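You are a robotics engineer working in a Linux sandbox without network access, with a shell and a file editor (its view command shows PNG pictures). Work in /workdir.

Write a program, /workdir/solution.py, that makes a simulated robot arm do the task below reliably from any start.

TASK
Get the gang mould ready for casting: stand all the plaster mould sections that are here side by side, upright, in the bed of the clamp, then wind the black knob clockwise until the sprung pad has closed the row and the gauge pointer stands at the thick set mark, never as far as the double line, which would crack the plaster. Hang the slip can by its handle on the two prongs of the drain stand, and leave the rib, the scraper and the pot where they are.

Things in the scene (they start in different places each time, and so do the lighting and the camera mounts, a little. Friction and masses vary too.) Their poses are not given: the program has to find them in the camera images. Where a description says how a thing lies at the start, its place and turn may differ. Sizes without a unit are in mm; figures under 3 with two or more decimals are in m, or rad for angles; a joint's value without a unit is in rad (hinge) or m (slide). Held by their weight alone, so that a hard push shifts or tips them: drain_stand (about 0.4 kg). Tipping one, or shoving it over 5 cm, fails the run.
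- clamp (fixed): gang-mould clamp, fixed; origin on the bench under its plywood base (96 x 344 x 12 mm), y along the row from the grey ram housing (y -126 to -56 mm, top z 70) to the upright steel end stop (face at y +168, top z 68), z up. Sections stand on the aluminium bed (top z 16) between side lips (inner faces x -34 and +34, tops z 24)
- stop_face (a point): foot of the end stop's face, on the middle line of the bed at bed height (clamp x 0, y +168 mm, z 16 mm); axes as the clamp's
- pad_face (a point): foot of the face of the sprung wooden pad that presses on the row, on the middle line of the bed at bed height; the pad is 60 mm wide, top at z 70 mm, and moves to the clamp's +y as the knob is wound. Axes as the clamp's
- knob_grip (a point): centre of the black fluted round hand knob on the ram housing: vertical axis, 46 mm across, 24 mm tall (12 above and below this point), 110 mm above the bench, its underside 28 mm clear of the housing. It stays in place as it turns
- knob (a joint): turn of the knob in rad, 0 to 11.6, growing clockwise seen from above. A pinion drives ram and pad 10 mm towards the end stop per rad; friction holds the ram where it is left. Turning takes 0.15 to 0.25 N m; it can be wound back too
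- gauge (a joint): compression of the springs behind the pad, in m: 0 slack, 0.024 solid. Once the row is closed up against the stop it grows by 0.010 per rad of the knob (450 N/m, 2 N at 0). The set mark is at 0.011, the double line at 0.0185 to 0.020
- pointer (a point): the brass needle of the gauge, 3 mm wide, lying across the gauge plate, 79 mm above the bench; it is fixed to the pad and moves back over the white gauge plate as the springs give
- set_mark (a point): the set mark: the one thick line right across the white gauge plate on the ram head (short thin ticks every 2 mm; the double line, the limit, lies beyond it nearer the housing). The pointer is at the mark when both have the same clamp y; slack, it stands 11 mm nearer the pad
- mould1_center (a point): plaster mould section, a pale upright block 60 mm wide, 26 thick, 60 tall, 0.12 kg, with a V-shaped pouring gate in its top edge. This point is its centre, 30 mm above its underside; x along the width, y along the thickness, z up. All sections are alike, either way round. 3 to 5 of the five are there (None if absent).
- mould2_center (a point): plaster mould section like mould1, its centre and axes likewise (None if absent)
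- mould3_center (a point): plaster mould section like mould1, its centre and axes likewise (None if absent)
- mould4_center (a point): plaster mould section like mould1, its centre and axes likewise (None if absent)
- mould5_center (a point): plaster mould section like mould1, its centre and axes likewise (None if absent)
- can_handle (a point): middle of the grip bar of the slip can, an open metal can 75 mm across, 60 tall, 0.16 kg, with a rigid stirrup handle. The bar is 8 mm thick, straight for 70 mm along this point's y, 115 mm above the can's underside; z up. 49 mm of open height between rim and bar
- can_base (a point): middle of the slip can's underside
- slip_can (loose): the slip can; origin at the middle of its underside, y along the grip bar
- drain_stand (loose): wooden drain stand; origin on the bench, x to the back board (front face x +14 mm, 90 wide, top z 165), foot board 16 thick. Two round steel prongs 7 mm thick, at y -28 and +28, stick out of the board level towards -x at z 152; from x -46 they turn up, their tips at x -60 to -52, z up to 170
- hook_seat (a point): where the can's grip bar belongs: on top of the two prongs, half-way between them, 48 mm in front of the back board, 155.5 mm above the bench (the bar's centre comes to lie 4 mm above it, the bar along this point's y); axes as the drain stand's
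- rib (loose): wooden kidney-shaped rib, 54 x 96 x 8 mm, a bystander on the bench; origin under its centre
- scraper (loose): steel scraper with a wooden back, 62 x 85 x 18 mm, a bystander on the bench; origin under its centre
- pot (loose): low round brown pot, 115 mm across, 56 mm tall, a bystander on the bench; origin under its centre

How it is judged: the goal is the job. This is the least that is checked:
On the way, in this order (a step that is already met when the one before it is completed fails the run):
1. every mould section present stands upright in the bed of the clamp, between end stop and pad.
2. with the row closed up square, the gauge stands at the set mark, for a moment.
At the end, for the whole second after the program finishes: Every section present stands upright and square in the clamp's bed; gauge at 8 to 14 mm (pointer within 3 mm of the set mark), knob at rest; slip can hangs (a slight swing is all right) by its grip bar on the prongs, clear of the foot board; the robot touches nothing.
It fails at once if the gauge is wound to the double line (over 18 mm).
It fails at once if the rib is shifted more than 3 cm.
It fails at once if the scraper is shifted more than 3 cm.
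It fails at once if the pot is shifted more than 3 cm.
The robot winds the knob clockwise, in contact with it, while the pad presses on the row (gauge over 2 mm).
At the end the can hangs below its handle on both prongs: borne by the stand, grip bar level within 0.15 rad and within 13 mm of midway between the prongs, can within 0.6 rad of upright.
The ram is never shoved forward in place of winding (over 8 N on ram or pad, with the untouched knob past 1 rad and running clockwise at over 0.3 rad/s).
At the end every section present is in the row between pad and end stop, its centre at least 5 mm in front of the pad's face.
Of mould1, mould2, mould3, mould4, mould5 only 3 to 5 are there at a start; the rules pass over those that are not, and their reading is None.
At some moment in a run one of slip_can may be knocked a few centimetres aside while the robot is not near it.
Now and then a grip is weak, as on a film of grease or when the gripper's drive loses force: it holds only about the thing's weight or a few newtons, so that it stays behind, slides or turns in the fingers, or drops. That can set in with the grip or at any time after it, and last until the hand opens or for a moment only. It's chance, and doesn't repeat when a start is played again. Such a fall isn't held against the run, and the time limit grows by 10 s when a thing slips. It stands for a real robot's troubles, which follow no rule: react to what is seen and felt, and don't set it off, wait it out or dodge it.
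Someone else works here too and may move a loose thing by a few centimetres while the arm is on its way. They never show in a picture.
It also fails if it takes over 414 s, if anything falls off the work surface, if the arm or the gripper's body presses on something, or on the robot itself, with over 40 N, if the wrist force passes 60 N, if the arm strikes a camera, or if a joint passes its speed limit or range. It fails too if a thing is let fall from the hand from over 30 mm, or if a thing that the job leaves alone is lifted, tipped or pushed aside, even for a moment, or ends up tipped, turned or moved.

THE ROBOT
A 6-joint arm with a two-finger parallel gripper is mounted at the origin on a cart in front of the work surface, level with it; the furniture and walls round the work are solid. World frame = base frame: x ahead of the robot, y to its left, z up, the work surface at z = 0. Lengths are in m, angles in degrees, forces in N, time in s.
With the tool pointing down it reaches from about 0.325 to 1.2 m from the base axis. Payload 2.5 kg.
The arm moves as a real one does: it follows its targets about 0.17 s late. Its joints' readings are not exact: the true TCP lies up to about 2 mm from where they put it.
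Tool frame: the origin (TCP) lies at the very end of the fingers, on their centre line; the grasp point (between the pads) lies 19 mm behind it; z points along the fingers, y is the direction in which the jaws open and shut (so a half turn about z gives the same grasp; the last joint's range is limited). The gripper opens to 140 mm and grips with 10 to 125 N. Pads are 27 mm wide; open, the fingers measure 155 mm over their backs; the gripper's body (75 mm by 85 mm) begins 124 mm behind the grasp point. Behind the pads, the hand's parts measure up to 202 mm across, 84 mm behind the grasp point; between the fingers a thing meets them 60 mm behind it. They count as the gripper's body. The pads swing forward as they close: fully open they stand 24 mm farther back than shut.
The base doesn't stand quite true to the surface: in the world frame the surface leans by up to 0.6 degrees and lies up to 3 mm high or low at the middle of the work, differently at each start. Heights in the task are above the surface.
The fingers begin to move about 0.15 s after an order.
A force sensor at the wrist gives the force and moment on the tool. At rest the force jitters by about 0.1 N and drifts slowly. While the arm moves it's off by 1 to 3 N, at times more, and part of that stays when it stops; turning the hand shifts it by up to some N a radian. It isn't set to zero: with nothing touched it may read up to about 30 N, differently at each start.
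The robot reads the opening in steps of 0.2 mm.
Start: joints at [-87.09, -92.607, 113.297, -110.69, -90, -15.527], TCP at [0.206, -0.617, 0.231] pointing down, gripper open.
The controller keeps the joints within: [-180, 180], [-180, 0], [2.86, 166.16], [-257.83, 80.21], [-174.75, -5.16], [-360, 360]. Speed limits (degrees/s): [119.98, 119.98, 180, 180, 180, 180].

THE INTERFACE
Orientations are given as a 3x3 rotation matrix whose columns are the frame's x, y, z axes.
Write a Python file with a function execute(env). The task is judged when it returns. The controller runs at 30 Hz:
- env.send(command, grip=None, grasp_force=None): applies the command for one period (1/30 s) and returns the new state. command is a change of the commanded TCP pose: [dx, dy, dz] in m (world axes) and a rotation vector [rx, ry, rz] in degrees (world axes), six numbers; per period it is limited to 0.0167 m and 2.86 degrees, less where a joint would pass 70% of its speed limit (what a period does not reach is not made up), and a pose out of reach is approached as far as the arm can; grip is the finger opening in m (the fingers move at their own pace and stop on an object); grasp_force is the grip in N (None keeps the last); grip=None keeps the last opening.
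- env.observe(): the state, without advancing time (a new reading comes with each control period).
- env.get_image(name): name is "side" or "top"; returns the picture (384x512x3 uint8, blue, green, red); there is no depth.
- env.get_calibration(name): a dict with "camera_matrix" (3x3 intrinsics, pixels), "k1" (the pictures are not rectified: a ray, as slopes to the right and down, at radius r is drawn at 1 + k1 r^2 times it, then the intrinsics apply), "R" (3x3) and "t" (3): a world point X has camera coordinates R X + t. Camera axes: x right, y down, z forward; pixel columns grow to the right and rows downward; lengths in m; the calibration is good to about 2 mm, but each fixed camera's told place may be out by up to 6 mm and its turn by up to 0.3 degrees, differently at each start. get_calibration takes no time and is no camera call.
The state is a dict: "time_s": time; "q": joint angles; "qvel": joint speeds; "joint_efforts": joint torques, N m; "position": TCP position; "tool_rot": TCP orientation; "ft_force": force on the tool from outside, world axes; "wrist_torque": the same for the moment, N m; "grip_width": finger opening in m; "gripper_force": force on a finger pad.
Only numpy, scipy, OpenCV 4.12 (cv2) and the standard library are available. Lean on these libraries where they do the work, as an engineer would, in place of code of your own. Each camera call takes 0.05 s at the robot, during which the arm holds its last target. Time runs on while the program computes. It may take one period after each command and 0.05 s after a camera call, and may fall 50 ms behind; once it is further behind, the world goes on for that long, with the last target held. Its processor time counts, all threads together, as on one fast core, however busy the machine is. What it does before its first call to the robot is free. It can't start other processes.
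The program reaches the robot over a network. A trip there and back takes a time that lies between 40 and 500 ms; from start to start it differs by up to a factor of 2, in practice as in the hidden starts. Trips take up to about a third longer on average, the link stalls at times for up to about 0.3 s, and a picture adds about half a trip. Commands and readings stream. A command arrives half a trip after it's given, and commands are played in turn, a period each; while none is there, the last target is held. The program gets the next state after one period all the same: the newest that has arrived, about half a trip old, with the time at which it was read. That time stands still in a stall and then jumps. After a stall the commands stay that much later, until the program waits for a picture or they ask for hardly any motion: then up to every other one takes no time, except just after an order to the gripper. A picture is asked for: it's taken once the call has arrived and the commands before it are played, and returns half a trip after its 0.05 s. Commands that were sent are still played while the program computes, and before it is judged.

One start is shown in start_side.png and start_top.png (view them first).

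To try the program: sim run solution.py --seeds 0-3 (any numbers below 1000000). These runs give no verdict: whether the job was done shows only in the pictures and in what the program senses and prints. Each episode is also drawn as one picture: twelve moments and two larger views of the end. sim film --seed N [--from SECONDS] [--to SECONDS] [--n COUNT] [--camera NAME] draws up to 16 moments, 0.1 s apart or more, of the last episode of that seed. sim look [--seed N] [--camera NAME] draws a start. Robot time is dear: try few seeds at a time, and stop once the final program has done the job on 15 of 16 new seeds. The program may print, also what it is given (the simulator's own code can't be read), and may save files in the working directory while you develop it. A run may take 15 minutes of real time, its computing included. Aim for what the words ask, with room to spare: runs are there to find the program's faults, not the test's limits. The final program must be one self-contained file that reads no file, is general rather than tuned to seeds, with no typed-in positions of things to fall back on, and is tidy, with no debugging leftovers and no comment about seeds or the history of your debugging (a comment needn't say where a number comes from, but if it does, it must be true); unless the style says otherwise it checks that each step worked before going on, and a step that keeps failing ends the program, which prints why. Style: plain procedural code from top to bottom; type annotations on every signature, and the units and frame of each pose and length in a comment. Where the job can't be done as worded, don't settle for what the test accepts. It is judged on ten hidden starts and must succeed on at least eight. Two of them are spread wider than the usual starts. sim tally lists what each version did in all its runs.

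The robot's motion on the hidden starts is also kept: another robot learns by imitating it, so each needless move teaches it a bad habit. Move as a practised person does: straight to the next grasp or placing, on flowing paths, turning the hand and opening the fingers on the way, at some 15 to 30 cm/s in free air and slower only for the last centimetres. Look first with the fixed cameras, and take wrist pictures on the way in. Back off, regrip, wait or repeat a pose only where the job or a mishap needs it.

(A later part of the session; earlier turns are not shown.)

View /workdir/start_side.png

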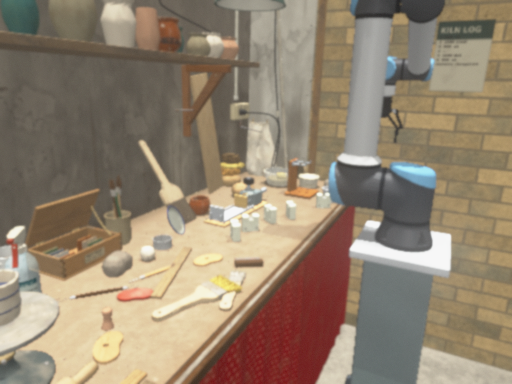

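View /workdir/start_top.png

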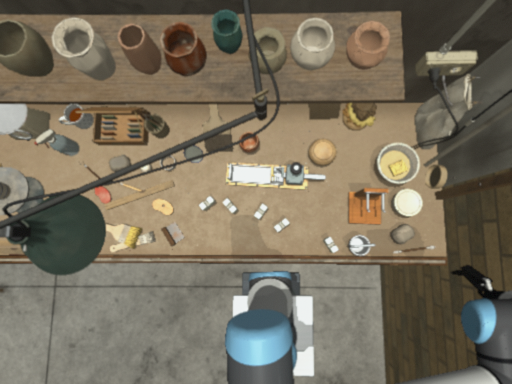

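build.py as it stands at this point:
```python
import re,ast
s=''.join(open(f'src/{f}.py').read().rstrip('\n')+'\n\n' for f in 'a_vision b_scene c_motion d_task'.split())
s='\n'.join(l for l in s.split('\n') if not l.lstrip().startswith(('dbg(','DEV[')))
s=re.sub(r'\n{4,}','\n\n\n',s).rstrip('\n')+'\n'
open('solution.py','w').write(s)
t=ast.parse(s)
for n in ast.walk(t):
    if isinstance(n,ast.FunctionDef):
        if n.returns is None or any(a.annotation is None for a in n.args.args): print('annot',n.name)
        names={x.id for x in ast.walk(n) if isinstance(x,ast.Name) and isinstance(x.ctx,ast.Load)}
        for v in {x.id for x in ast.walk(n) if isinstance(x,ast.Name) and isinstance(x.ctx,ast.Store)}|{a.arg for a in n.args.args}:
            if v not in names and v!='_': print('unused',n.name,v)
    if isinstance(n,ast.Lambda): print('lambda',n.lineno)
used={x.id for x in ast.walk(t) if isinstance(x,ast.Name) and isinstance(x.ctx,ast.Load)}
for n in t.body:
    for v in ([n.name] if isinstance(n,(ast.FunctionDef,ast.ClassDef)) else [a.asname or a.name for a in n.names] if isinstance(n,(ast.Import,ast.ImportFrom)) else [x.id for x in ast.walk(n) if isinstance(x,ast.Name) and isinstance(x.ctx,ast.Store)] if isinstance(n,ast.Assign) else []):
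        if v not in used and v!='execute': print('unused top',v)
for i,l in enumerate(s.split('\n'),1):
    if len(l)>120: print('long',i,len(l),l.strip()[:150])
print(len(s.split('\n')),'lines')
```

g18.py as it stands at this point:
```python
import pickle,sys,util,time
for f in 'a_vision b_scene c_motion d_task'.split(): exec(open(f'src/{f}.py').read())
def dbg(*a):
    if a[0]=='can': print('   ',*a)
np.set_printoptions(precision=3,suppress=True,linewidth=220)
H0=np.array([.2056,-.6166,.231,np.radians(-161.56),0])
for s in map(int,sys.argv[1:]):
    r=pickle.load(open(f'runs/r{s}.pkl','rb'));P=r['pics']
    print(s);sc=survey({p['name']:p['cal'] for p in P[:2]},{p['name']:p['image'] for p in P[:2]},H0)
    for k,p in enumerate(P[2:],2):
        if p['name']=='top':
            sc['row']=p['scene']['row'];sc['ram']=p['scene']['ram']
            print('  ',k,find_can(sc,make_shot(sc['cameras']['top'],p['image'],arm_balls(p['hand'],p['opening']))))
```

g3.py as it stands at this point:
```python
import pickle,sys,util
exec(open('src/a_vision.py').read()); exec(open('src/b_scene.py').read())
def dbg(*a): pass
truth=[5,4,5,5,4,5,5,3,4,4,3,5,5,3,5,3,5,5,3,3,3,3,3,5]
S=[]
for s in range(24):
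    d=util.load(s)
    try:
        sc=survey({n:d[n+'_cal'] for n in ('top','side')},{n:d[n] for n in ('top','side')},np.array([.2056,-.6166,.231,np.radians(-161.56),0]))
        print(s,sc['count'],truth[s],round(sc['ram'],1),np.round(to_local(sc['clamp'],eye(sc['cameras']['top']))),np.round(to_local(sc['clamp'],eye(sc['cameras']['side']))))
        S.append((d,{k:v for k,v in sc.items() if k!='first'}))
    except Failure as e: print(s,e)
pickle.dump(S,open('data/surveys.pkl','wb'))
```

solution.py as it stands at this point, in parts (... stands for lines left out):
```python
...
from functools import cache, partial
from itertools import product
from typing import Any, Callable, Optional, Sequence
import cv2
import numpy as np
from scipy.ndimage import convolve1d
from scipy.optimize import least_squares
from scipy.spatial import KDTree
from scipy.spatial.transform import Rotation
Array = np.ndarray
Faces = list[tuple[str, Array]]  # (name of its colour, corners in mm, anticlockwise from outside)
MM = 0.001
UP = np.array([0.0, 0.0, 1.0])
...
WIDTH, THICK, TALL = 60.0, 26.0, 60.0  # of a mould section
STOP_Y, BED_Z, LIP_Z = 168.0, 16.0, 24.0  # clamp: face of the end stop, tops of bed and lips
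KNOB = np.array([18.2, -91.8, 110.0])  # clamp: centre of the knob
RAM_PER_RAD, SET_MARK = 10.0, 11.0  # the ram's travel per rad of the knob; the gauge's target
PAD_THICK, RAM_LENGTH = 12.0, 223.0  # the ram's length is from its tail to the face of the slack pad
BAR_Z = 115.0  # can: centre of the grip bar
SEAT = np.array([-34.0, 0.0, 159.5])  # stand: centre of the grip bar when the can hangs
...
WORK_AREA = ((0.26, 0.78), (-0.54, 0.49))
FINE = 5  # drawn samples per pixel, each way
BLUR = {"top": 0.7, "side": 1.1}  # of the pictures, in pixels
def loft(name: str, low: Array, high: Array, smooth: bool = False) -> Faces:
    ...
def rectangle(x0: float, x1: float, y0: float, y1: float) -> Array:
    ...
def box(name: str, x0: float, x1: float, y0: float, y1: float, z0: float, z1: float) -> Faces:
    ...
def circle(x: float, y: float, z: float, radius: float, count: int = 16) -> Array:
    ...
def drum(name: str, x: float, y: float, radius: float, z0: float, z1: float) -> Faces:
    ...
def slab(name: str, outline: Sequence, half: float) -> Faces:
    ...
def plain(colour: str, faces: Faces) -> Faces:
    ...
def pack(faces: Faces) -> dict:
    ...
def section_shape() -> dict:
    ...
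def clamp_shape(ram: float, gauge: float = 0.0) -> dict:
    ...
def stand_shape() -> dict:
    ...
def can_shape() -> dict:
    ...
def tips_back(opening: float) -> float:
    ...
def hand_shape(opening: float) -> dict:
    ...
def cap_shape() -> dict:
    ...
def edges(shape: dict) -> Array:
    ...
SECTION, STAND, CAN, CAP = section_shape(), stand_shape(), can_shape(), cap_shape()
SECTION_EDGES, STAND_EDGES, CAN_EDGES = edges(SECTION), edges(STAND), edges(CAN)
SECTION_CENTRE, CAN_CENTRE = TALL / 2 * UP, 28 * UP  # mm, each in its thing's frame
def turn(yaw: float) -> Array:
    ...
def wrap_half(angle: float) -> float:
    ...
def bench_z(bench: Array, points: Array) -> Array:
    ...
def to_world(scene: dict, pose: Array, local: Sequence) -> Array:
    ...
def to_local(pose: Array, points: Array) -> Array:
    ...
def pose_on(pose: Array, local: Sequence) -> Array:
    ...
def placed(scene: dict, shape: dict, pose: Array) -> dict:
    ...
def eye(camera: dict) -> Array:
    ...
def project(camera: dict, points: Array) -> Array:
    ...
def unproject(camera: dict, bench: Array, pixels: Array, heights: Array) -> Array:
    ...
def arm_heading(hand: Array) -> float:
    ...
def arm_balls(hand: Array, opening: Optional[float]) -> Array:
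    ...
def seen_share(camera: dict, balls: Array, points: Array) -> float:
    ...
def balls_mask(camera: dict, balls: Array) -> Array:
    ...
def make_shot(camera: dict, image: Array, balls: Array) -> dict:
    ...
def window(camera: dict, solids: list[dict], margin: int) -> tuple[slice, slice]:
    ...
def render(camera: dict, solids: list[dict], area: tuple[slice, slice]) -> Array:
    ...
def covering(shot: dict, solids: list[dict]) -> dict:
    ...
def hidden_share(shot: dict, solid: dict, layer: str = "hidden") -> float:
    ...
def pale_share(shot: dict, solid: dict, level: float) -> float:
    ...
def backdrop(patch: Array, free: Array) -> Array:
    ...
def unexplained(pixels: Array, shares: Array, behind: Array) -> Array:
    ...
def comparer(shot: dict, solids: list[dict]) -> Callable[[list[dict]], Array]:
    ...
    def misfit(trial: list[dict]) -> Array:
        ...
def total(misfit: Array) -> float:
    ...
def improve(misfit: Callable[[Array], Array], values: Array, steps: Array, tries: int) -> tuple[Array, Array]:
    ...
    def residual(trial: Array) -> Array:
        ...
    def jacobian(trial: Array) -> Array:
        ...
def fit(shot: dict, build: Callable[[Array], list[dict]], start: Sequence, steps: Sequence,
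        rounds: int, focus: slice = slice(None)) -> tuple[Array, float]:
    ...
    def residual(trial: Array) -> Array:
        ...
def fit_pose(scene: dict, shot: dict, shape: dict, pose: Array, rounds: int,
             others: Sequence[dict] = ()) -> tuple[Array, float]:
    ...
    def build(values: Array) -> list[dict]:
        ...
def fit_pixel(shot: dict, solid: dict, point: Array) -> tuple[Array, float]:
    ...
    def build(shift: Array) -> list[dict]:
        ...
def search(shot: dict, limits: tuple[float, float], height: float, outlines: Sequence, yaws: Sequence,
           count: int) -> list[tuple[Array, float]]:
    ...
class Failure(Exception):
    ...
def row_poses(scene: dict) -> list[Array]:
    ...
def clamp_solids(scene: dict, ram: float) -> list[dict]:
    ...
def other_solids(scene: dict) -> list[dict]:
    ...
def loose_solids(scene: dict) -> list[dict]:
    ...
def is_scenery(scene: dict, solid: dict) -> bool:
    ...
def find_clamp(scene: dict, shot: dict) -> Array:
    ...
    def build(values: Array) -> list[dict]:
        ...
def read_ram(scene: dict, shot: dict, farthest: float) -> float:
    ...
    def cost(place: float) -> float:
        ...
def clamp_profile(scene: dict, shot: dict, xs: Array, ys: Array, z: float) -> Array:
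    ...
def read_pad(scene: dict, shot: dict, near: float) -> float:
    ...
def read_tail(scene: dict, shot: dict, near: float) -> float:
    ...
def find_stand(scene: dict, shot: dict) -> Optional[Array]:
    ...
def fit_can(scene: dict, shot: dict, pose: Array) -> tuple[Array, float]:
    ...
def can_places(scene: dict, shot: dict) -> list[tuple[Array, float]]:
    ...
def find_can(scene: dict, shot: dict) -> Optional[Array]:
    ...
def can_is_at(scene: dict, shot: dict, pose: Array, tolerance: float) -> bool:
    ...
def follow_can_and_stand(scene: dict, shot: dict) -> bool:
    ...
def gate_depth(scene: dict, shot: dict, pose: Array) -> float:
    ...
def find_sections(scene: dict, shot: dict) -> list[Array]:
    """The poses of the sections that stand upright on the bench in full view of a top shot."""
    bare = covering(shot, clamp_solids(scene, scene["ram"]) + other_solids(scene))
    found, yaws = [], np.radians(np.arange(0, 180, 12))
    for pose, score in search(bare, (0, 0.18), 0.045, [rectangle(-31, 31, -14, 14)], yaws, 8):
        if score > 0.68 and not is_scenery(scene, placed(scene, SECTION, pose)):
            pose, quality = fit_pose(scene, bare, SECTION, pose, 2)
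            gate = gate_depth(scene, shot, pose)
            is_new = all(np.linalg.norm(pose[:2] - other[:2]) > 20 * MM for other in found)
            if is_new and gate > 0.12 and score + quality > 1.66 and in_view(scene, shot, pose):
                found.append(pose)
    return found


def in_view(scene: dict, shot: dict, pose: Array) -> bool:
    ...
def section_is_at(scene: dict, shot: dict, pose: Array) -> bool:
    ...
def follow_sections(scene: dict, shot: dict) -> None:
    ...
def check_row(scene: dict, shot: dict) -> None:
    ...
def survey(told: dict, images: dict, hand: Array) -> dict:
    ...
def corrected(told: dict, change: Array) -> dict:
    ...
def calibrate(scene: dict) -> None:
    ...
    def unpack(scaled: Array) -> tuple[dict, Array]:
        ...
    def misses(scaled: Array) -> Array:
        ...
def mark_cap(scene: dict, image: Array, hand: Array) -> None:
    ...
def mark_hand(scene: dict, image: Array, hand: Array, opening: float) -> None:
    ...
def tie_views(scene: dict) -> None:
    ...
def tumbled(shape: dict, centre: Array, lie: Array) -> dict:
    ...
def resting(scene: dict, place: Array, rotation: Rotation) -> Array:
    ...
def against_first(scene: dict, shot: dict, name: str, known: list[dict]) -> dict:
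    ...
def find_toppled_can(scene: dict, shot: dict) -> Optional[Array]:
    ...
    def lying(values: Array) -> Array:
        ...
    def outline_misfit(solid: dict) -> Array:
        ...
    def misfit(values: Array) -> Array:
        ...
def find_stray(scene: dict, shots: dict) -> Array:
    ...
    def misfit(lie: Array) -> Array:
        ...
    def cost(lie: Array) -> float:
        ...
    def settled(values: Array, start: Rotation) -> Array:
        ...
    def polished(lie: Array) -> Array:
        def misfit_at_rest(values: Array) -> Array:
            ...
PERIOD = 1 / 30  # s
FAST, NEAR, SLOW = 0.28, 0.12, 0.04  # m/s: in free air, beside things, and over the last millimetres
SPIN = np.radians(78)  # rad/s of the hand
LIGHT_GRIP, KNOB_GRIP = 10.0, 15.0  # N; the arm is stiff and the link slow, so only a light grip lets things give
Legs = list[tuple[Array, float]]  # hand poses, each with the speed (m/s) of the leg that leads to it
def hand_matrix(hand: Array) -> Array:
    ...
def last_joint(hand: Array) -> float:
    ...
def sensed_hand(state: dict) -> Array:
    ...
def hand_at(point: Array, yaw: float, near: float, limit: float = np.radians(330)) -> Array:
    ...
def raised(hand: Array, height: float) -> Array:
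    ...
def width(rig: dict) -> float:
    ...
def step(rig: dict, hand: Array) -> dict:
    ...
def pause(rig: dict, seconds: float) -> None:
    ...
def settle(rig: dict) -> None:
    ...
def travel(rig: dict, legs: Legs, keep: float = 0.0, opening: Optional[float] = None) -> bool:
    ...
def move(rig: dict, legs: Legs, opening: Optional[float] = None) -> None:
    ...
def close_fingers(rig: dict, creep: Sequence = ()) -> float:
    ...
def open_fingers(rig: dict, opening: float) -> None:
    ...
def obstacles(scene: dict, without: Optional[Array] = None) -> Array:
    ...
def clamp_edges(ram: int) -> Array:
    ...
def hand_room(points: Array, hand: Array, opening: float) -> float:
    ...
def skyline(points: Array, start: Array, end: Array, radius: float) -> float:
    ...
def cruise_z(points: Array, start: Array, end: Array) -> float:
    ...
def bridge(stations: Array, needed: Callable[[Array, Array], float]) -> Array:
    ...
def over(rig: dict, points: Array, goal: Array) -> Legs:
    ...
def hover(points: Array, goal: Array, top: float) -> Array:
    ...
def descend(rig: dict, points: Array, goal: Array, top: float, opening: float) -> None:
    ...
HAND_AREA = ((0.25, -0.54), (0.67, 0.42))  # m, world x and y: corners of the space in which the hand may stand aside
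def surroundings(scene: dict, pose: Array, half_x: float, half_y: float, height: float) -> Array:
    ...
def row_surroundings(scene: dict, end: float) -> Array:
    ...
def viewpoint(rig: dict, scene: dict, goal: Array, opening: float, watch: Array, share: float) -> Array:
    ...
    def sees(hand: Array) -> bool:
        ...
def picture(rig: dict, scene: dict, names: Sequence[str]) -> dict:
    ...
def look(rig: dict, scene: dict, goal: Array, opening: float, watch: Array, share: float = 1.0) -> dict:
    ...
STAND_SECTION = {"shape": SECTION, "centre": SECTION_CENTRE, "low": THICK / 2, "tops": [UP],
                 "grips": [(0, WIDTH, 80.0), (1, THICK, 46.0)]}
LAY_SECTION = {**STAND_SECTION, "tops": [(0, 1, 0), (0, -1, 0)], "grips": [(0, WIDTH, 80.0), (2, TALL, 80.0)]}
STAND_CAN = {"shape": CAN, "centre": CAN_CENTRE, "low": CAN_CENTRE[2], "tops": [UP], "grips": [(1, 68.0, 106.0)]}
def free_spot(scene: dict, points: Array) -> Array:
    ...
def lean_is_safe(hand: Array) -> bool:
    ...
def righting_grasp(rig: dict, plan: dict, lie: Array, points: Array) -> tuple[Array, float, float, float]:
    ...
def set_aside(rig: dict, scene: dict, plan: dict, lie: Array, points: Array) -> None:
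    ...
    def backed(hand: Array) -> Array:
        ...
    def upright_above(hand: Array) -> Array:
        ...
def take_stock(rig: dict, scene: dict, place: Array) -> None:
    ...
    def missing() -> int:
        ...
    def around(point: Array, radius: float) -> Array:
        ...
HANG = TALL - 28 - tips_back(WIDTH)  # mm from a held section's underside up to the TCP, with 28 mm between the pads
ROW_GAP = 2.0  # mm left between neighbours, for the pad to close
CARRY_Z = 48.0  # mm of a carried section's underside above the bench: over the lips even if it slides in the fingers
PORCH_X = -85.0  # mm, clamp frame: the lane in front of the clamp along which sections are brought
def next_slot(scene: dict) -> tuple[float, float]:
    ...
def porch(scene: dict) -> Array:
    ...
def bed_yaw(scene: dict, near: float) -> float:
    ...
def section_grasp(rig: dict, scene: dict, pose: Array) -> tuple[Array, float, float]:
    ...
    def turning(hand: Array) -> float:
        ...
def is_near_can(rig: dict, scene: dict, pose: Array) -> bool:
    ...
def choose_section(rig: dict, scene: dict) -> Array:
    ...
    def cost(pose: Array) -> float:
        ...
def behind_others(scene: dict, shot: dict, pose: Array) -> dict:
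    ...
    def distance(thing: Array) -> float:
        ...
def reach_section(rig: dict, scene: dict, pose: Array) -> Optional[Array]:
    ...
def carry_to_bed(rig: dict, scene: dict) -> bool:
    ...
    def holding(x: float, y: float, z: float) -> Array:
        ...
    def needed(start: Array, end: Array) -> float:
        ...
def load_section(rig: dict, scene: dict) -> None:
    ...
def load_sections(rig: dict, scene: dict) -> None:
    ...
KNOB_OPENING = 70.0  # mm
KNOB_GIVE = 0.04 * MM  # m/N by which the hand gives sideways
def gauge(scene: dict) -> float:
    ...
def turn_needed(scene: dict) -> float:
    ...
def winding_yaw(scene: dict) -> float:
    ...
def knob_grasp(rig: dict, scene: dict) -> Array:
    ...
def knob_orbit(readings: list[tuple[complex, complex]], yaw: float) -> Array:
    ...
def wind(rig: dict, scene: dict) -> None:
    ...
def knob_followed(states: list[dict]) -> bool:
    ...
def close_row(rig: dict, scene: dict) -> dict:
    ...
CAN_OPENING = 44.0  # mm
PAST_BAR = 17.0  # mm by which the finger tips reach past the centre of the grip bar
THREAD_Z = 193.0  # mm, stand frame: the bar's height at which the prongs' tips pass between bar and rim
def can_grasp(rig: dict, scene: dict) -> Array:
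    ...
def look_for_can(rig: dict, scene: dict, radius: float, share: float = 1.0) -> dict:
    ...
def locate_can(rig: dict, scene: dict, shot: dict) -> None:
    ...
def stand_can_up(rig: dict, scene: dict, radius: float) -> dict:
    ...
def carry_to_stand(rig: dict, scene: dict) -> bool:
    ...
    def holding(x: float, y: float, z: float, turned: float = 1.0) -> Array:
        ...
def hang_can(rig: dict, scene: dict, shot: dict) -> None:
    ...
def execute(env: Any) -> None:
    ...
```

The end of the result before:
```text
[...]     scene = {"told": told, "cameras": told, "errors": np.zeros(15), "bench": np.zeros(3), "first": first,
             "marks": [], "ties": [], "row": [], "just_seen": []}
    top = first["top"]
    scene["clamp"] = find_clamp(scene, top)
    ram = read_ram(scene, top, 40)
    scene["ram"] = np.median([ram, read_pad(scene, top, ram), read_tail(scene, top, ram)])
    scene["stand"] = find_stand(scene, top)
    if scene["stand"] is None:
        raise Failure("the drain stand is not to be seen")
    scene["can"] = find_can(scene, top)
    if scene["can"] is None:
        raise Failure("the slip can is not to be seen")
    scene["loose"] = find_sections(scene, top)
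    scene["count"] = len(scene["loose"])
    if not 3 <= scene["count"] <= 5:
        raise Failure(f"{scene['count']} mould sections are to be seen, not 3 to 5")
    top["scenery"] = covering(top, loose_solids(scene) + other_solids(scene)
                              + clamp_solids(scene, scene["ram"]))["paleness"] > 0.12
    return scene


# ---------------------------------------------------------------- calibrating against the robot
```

```bash
cd /workdir && export OMP_NUM_THREADS=1 OPENBLAS_NUM_THREADS=1; python3 - <<'E'
import pickle,numpy as np
np.set_printoptions(precision=3,suppress=True,linewidth=220)
for f in 'a_vision b_scene'.split(): exec(open(f'src/{f}.py').read())
S=pickle.load(open('data/surveys.pkl','rb'))
def dbg(*a): log.append(a)
H0=np.array([.2056,-.6166,.231,np.radians(-161.56),0]);R=[]
for s,(d,_) in enumerate(S):
    log=[];sc=survey({n:d[n+'_cal'] for n in ('top','side')},{n:d[n] for n in ('top','side')},H0)
    for l in log:
        if l[0]=='sec':
            so=placed(sc,SECTION,l[1]);R.append((l[2]+l[3],s,l,any(l[1] is q for q in sc['loose']),pale_share(sc['first']['top'],so,.08),sc))
R.sort(key=lambda r:r[0]);ims=[]
for r in R[:16]:
    print(r[1],r[2][1],np.array(r[2][2:]),r[3],round(r[4],2));sc=r[5]
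    u,v=project(sc['cameras']['top'],to_world(sc,r[2][1],(0,0,40))).astype(int)
    o=cv2.resize(S[r[1]][0]['top'][v-25:v+25,u-25:u+25],None,fx=4.5,fy=4.5,interpolation=cv2.INTER_CUBIC);cv2.putText(o,f'{r[1]} {r[3]}',(3,15),0,.6,(0,0,255),2);ims.append(o)
cv2.imwrite('m.png',np.vstack([np.hstack(ims[:8]),np.hstack(ims[8:])]))
E
```

View /workdir/m.png

```text
22 [ 0.756 -0.513  0.     1.637] [0.68  0.687 0.065] False 0.96
12 [ 0.757 -0.506  0.     1.59 ] [0.682 0.686 0.1  ] False 0.94
19 [ 0.762 -0.499  0.     1.575] [0.681 0.75  0.045] False 0.95
22 [0.367 0.391 0.    2.087] [ 0.696  0.761 -0.028] False 0.72
18 [0.387 0.372 0.    1.244] [ 0.694  0.765 -0.077] False 0.79
10 [ 0.755 -0.503  0.     1.622] [0.697 0.772 0.049] False 0.97
16 [0.435 0.406 0.    1.856] [ 0.691  0.789 -0.02 ] False 0.73
14 [ 0.744 -0.462  0.     2.198] [0.694 0.793 0.104] False 0.98
0 [0.452 0.392 0.    1.151] [ 0.695  0.834 -0.031] False 0.77
7 [0.427 0.386 0.    1.296] [ 0.68   0.858 -0.024] False 0.76
20 [ 0.748 -0.481  0.     2.182] [0.688 0.856 0.042] False 0.96
19 [0.425 0.425 0.    1.556] [ 0.71   0.889 -0.244] False 0.74
15 [0.412 0.413 0.    1.56 ] [ 0.707  0.899 -0.225] False 0.71
11 [0.415 0.348 0.    2.119] [0.756 0.973 0.391] True 1.0
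14 [0.43 0.21 0.   1.83] [0.912 0.831 0.366] True 1.0
14 [0.331 0.271 0.    2.561] [0.863 0.955 0.32 ] True 1.0
```

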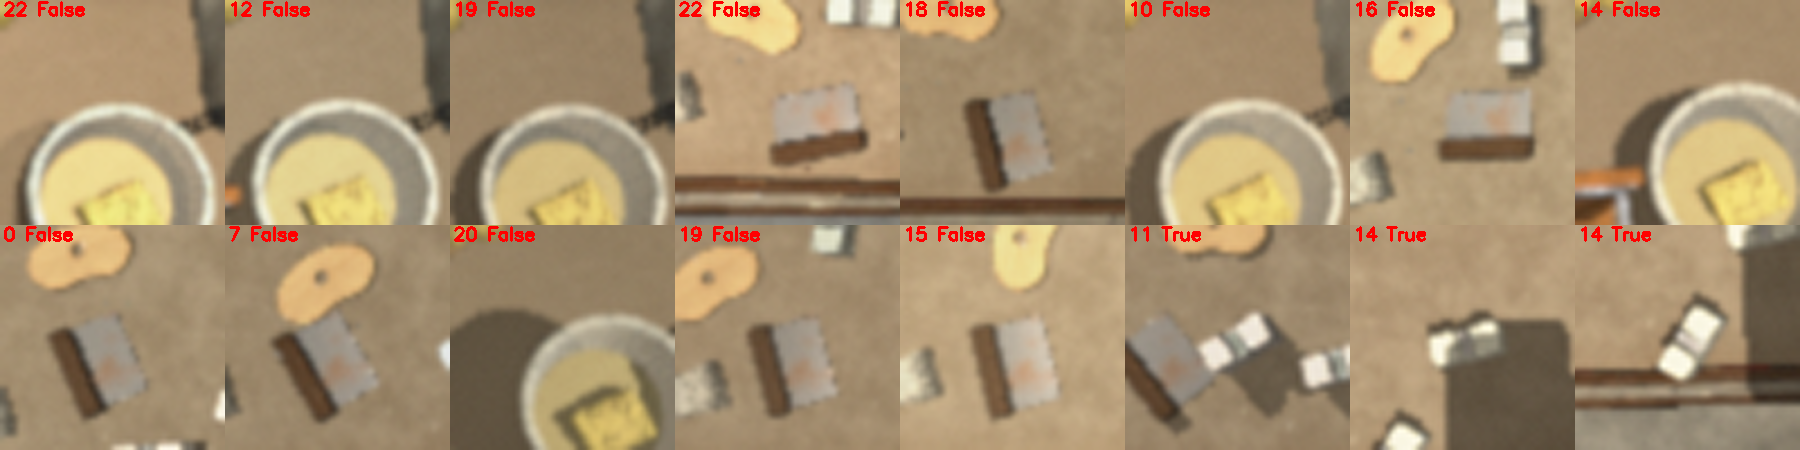

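```bash
cd /workdir && export OMP_NUM_THREADS=1 OPENBLAS_NUM_THREADS=1; sed -i 's/if score > 0.68 and not is_scenery(scene, placed(scene, SECTION/if score > 0.64 and not is_scenery(scene, placed(scene, SECTION/; s/if is_new and gate > 0.12 and score + quality > 1.66 and/if is_new and gate > 0.1 and score + quality + min(gate, 0.25) > 1.8 and/' src/b_scene.py; python3 g3.py | awk '$2!=$3'; python3 build.py; sim run solution.py --seeds 100-103
```

```text
1682 lines
seed 100: ran (55.61 s, 1.62 s of it while the program computed)
  peaks (forces smoothed over 0.04 s; joint_speed as a share of its limit): {'wrist_N': 37.11, 'joint_speed': 0.57}; upsets: ['slip_can knocked at 15.4 s']
  printed:
    Done: 3 sections are clamped and the can hangs on the stand.
seed 101: ran (79.93 s, 1.95 s of it while the program computed)
  peaks (forces smoothed over 0.04 s; joint_speed as a share of its limit): {'wrist_N': 29.66, 'joint_speed': 0.56}; upsets: ['slip_can knocked at 25.8 s']
  printed:
    A section slipped from the fingers.
    A section slipped from the fingers.
    Done: 5 sections are clamped and the can hangs on the stand.
seed 102: ran (60.22 s, 2.28 s of it while the program computed)
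  peaks (forces smoothed over 0.04 s; joint_speed as a share of its limit): {'wrist_N': 11.19, 'joint_speed': 0.58}; upsets: ['mould1 was moved 26 mm at 10.8 s', 'slip_can knocked at 44.2 s']
  printed:
    Done: 4 sections are clamped and the can hangs on the stand.
seed 103: ran (57.82 s, 1.67 s of it while the program computed)
  peaks (forces smoothed over 0.04 s; joint_speed as a share of its limit): {'wrist_N': 8.54, 'joint_speed': 0.57}; upsets: ['mould1 was moved 18 mm at 9.5 s', 'slip_can knocked at 28.2 s']
  printed:
    Done: 5 sections are clamped and the can hangs on the stand.
seed 100 drawn, picture: /workdir/pics/film_78_100.png
seed 101 drawn, picture: /workdir/pics/film_78_101.png
seed 102 drawn, picture: /workdir/pics/film_78_102.png
seed 103 drawn, picture: /workdir/pics/film_78_103.png
4 run
```

```bash
cd /workdir && cat > ends.py <<'E'
import sys,glob,cv2,numpy as np,re
out=[]
for s in sys.argv[1:]:
    f=max(glob.glob(f'pics/film_*_{s}.png'),key=lambda n:int(n.split('_')[1]));im=cv2.imread(f)
    a=cv2.resize(im[820:990,150:480],None,fx=2.6,fy=2.6,interpolation=cv2.INTER_CUBIC);b=cv2.resize(im[830:1000,790:1020],None,fx=2.6,fy=2.6,interpolation=cv2.INTER_CUBIC)
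    o=np.hstack([a,cv2.convertScaleAbs(b,alpha=1.5)]);cv2.putText(o,s,(5,25),0,.9,(0,255,255),2);out.append(o)
cv2.imwrite('m.png',np.vstack(out))
E
python3 ends.py 100 101 102 103
```

View /workdir/m.png

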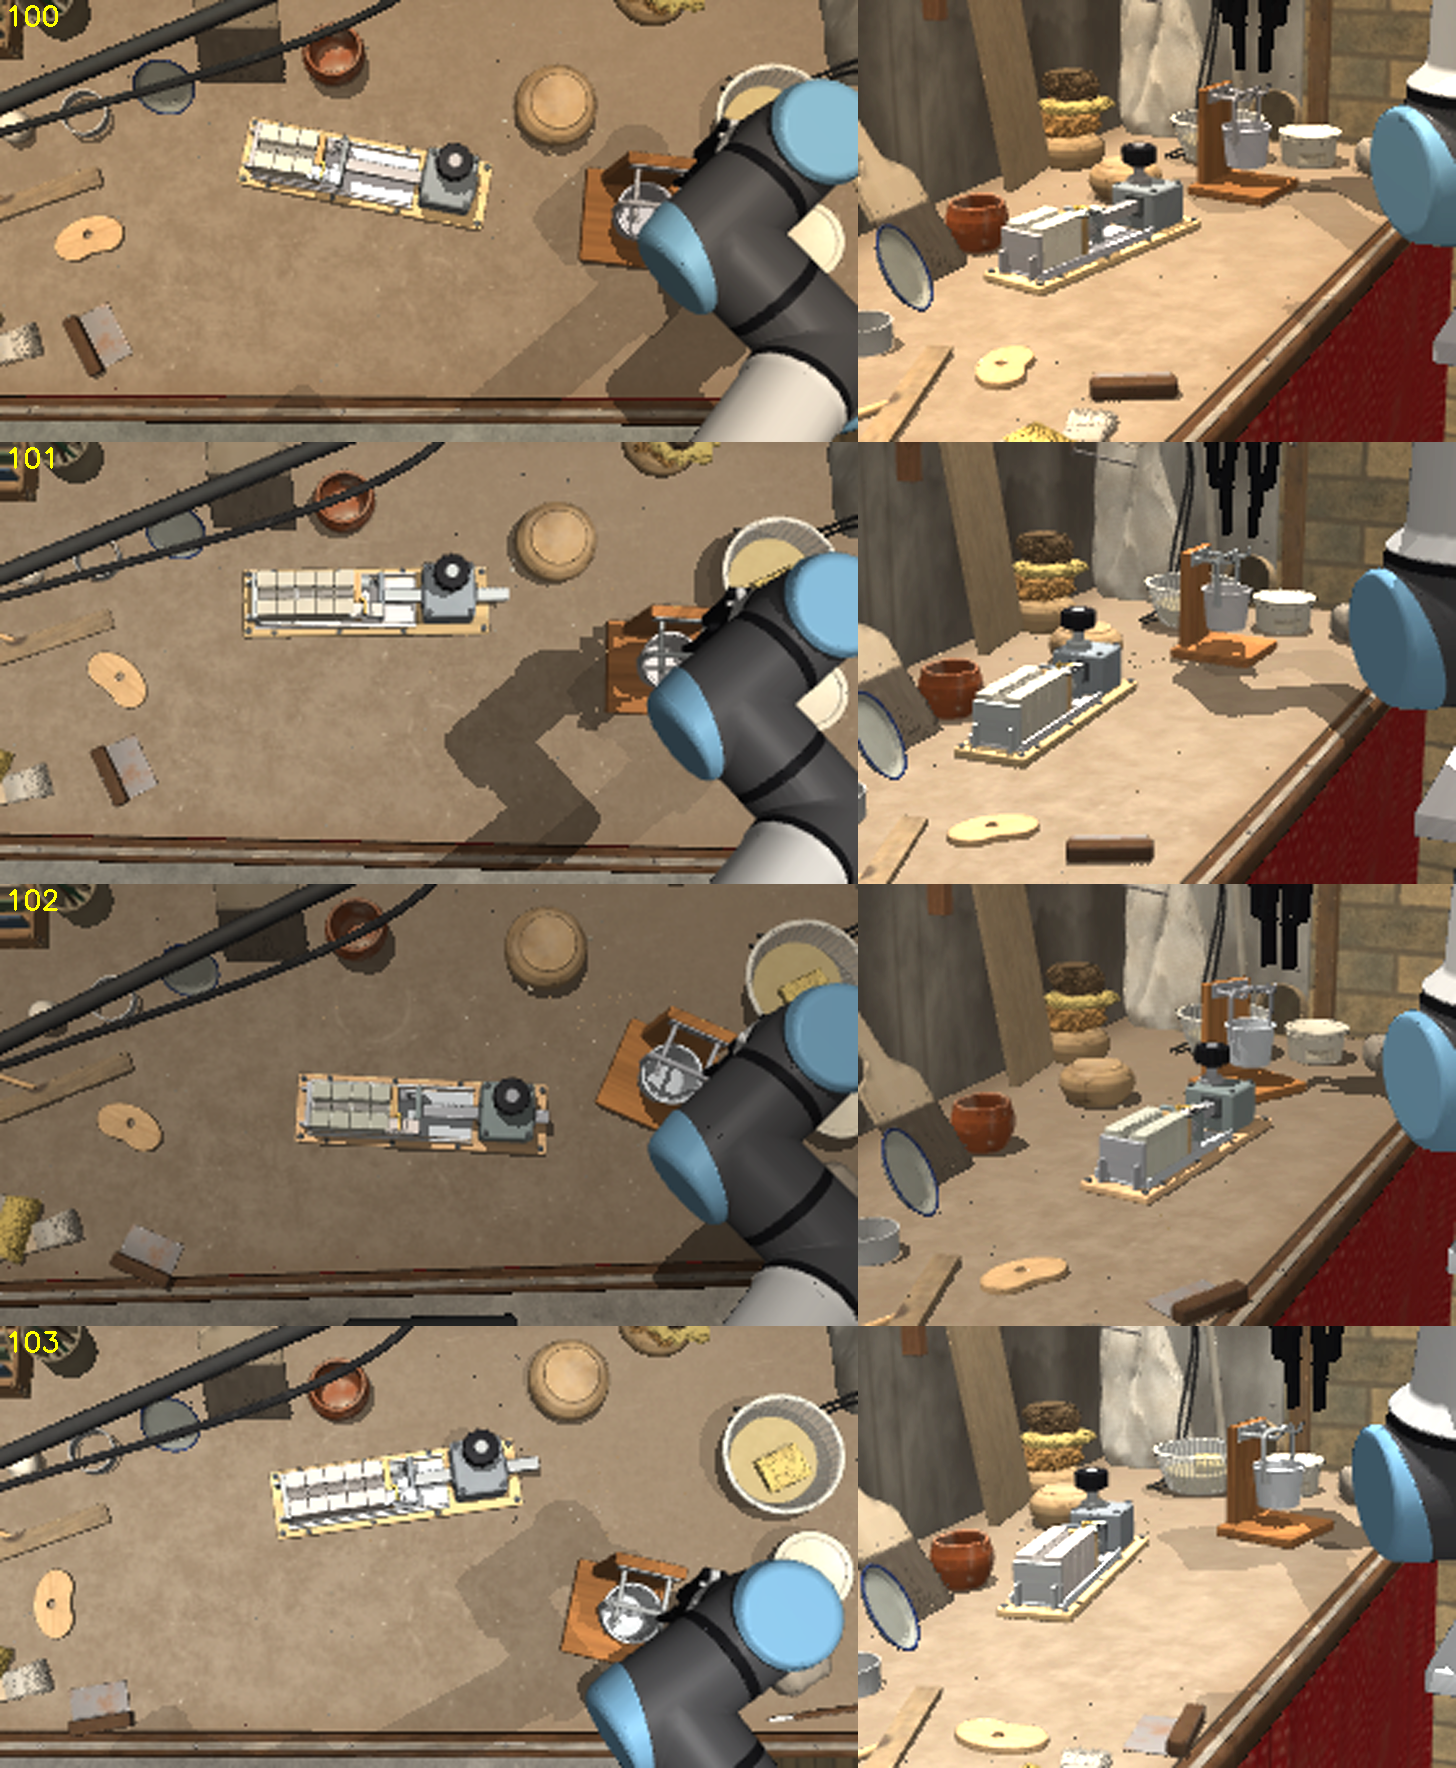

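```bash
cd /workdir && sim run solution.py --seeds 104-107 | grep -v drawn; python3 ends.py 104 105 106 107
```

View /workdir/m.png

```text
seed 104: ran (48.89 s, 1.7 s of it while the program computed)
  peaks (forces smoothed over 0.04 s; joint_speed as a share of its limit): {'wrist_N': 16.51, 'joint_speed': 0.52}; upsets: ['slip_can knocked at 23.8 s']
  printed:
    Done: 3 sections are clamped and the can hangs on the stand.
seed 105: ran (66.62 s, 1.82 s of it while the program computed)
  peaks (forces smoothed over 0.04 s; joint_speed as a share of its limit): {'wrist_N': 10.24, 'joint_speed': 0.61}; upsets: ['mould1 was moved 29 mm at 4.0 s', 'slip_can knocked at 37.9 s']
  printed:
    A section slipped from the fingers.
    Done: 5 sections are clamped and the can hangs on the stand.
seed 106: ran (58.05 s, 1.62 s of it while the program computed)
  peaks (forces smoothed over 0.04 s; joint_speed as a share of its limit): {'wrist_N': 30.56, 'joint_speed': 0.48}; upsets: ['slip_can knocked at 42.0 s']
  printed:
    Done: 5 sections are clamped and the can hangs on the stand.
seed 107: ran (53.96 s, 1.62 s of it while the program computed)
  peaks (forces smoothed over 0.04 s; joint_speed as a share of its limit): {'wrist_N': 23.71, 'joint_speed': 0.49}; upsets: ['slip_can knocked at 15.1 s']
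  printed:
    Done: 4 sections are clamped and the can hangs on the stand.
4 run
```

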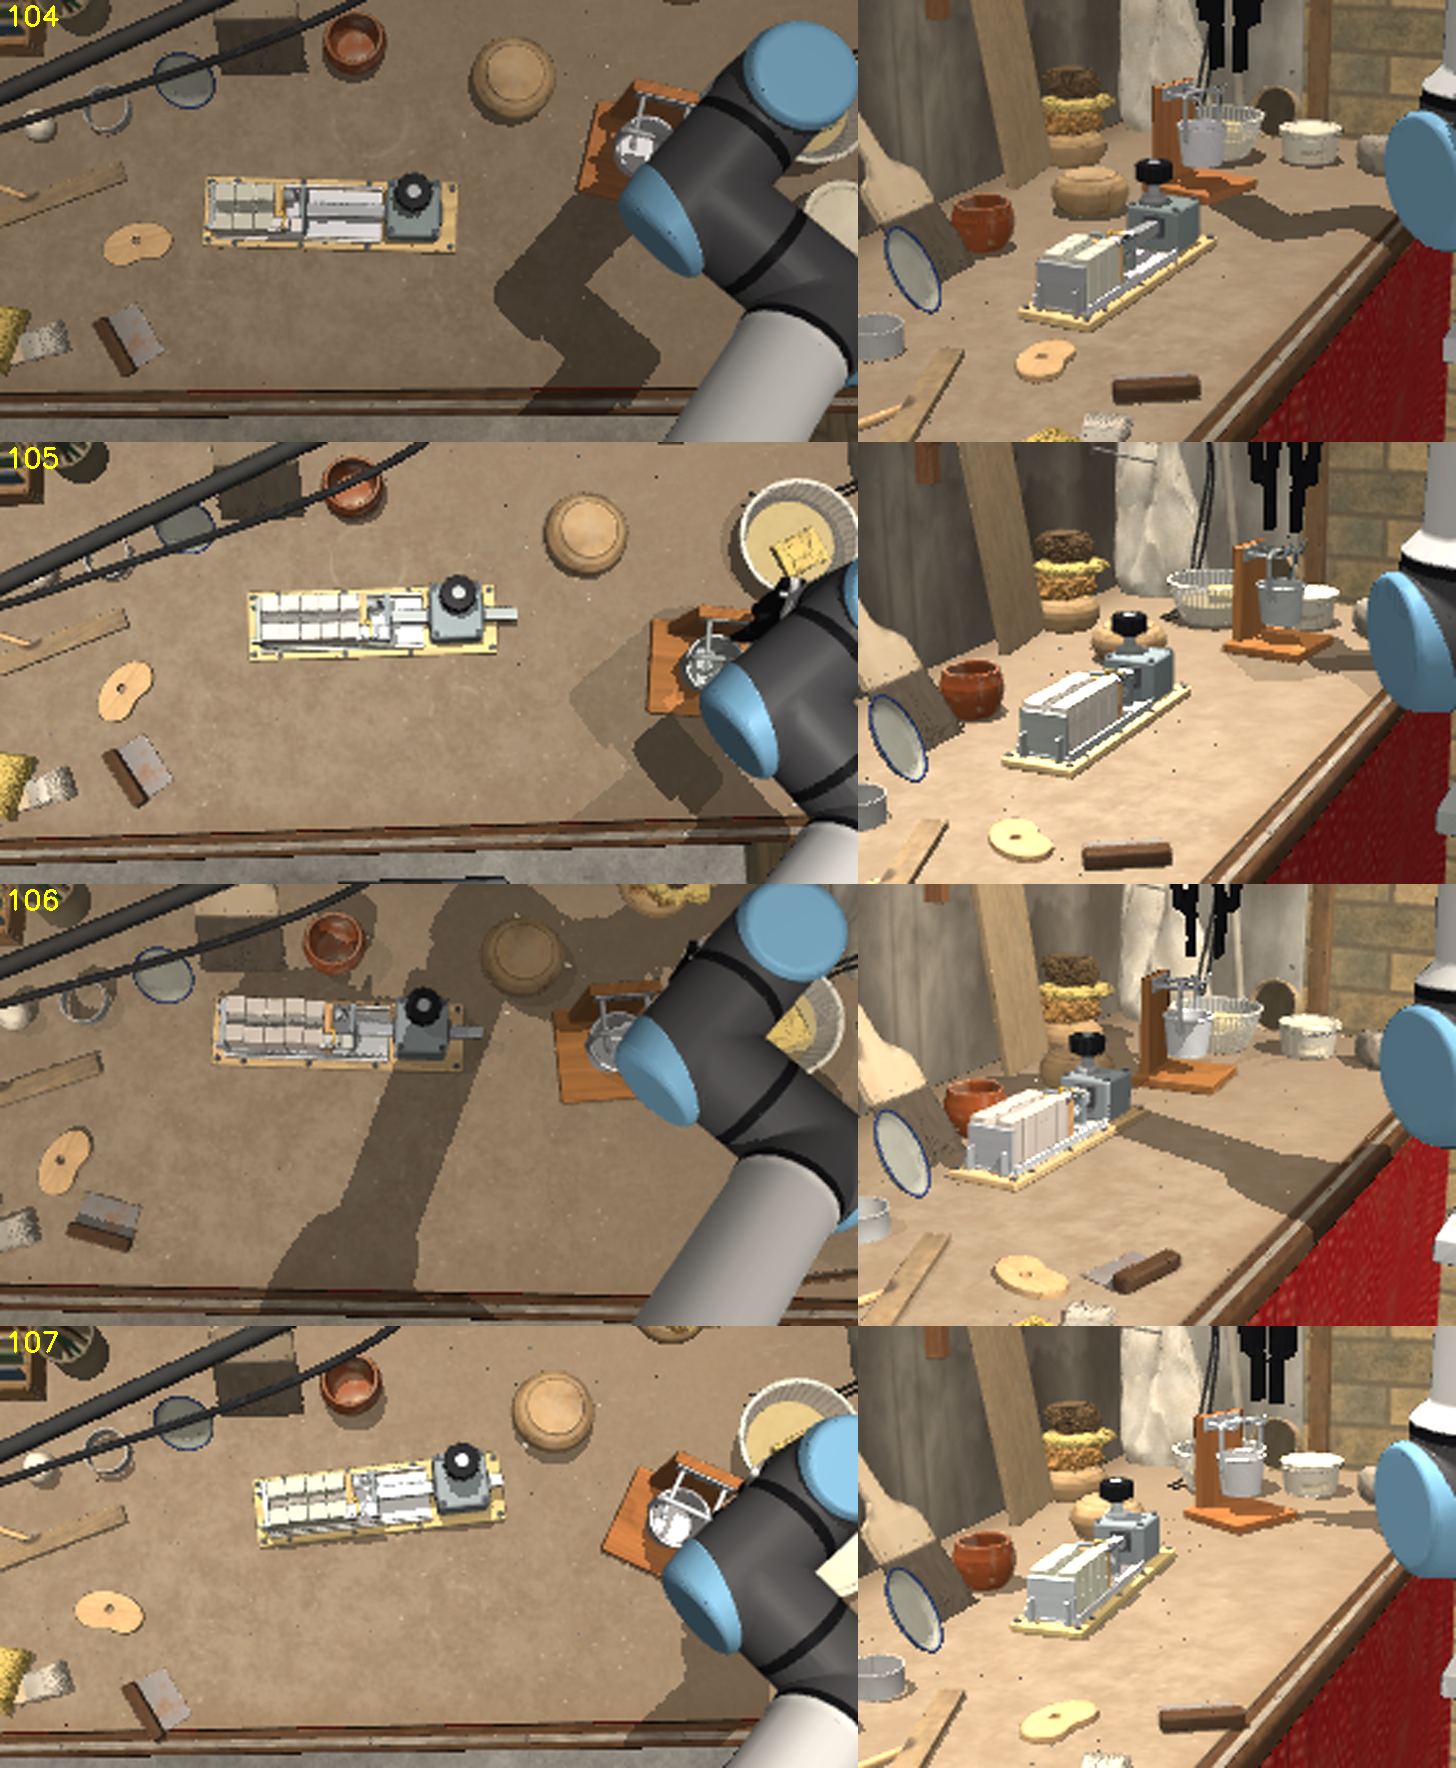

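```bash
cd /workdir && sim run solution.py --seeds 108-111 | grep -v drawn; python3 ends.py 108 109 110 111
```

View /workdir/m.png

```text
seed 108: ran (23.19 s, 1.22 s of it while the program computed)
  peaks (forces smoothed over 0.04 s; joint_speed as a share of its limit): {'wrist_N': 9.2, 'joint_speed': 0.51}; upsets: ['mould1 was moved 27 mm at 4.3 s']
  printed:
    Stopped: there is no room to take hold of a thing that has fallen or is hemmed in.
seed 109: ran (49.32 s, 1.49 s of it while the program computed)
  peaks (forces smoothed over 0.04 s; joint_speed as a share of its limit): {'wrist_N': 15.84, 'joint_speed': 0.59}
  printed:
    Done: 3 sections are clamped and the can hangs on the stand.
seed 110: ran (74.64 s, 1.96 s of it while the program computed)
  peaks (forces smoothed over 0.04 s; joint_speed as a share of its limit): {'wrist_N': 28.45, 'joint_speed': 0.48}; upsets: ['slip_can knocked at 32.7 s']
  printed:
    A section slipped from the fingers.
    Done: 5 sections are clamped and the can hangs on the stand.
seed 111: ran (54.38 s, 1.61 s of it while the program computed)
  peaks (forces smoothed over 0.04 s; joint_speed as a share of its limit): {'wrist_N': 27.89, 'joint_speed': 0.43}; upsets: ['slip_can knocked at 19.6 s']
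  printed:
    Done: 4 sections are clamped and the can hangs on the stand.
4 run
```

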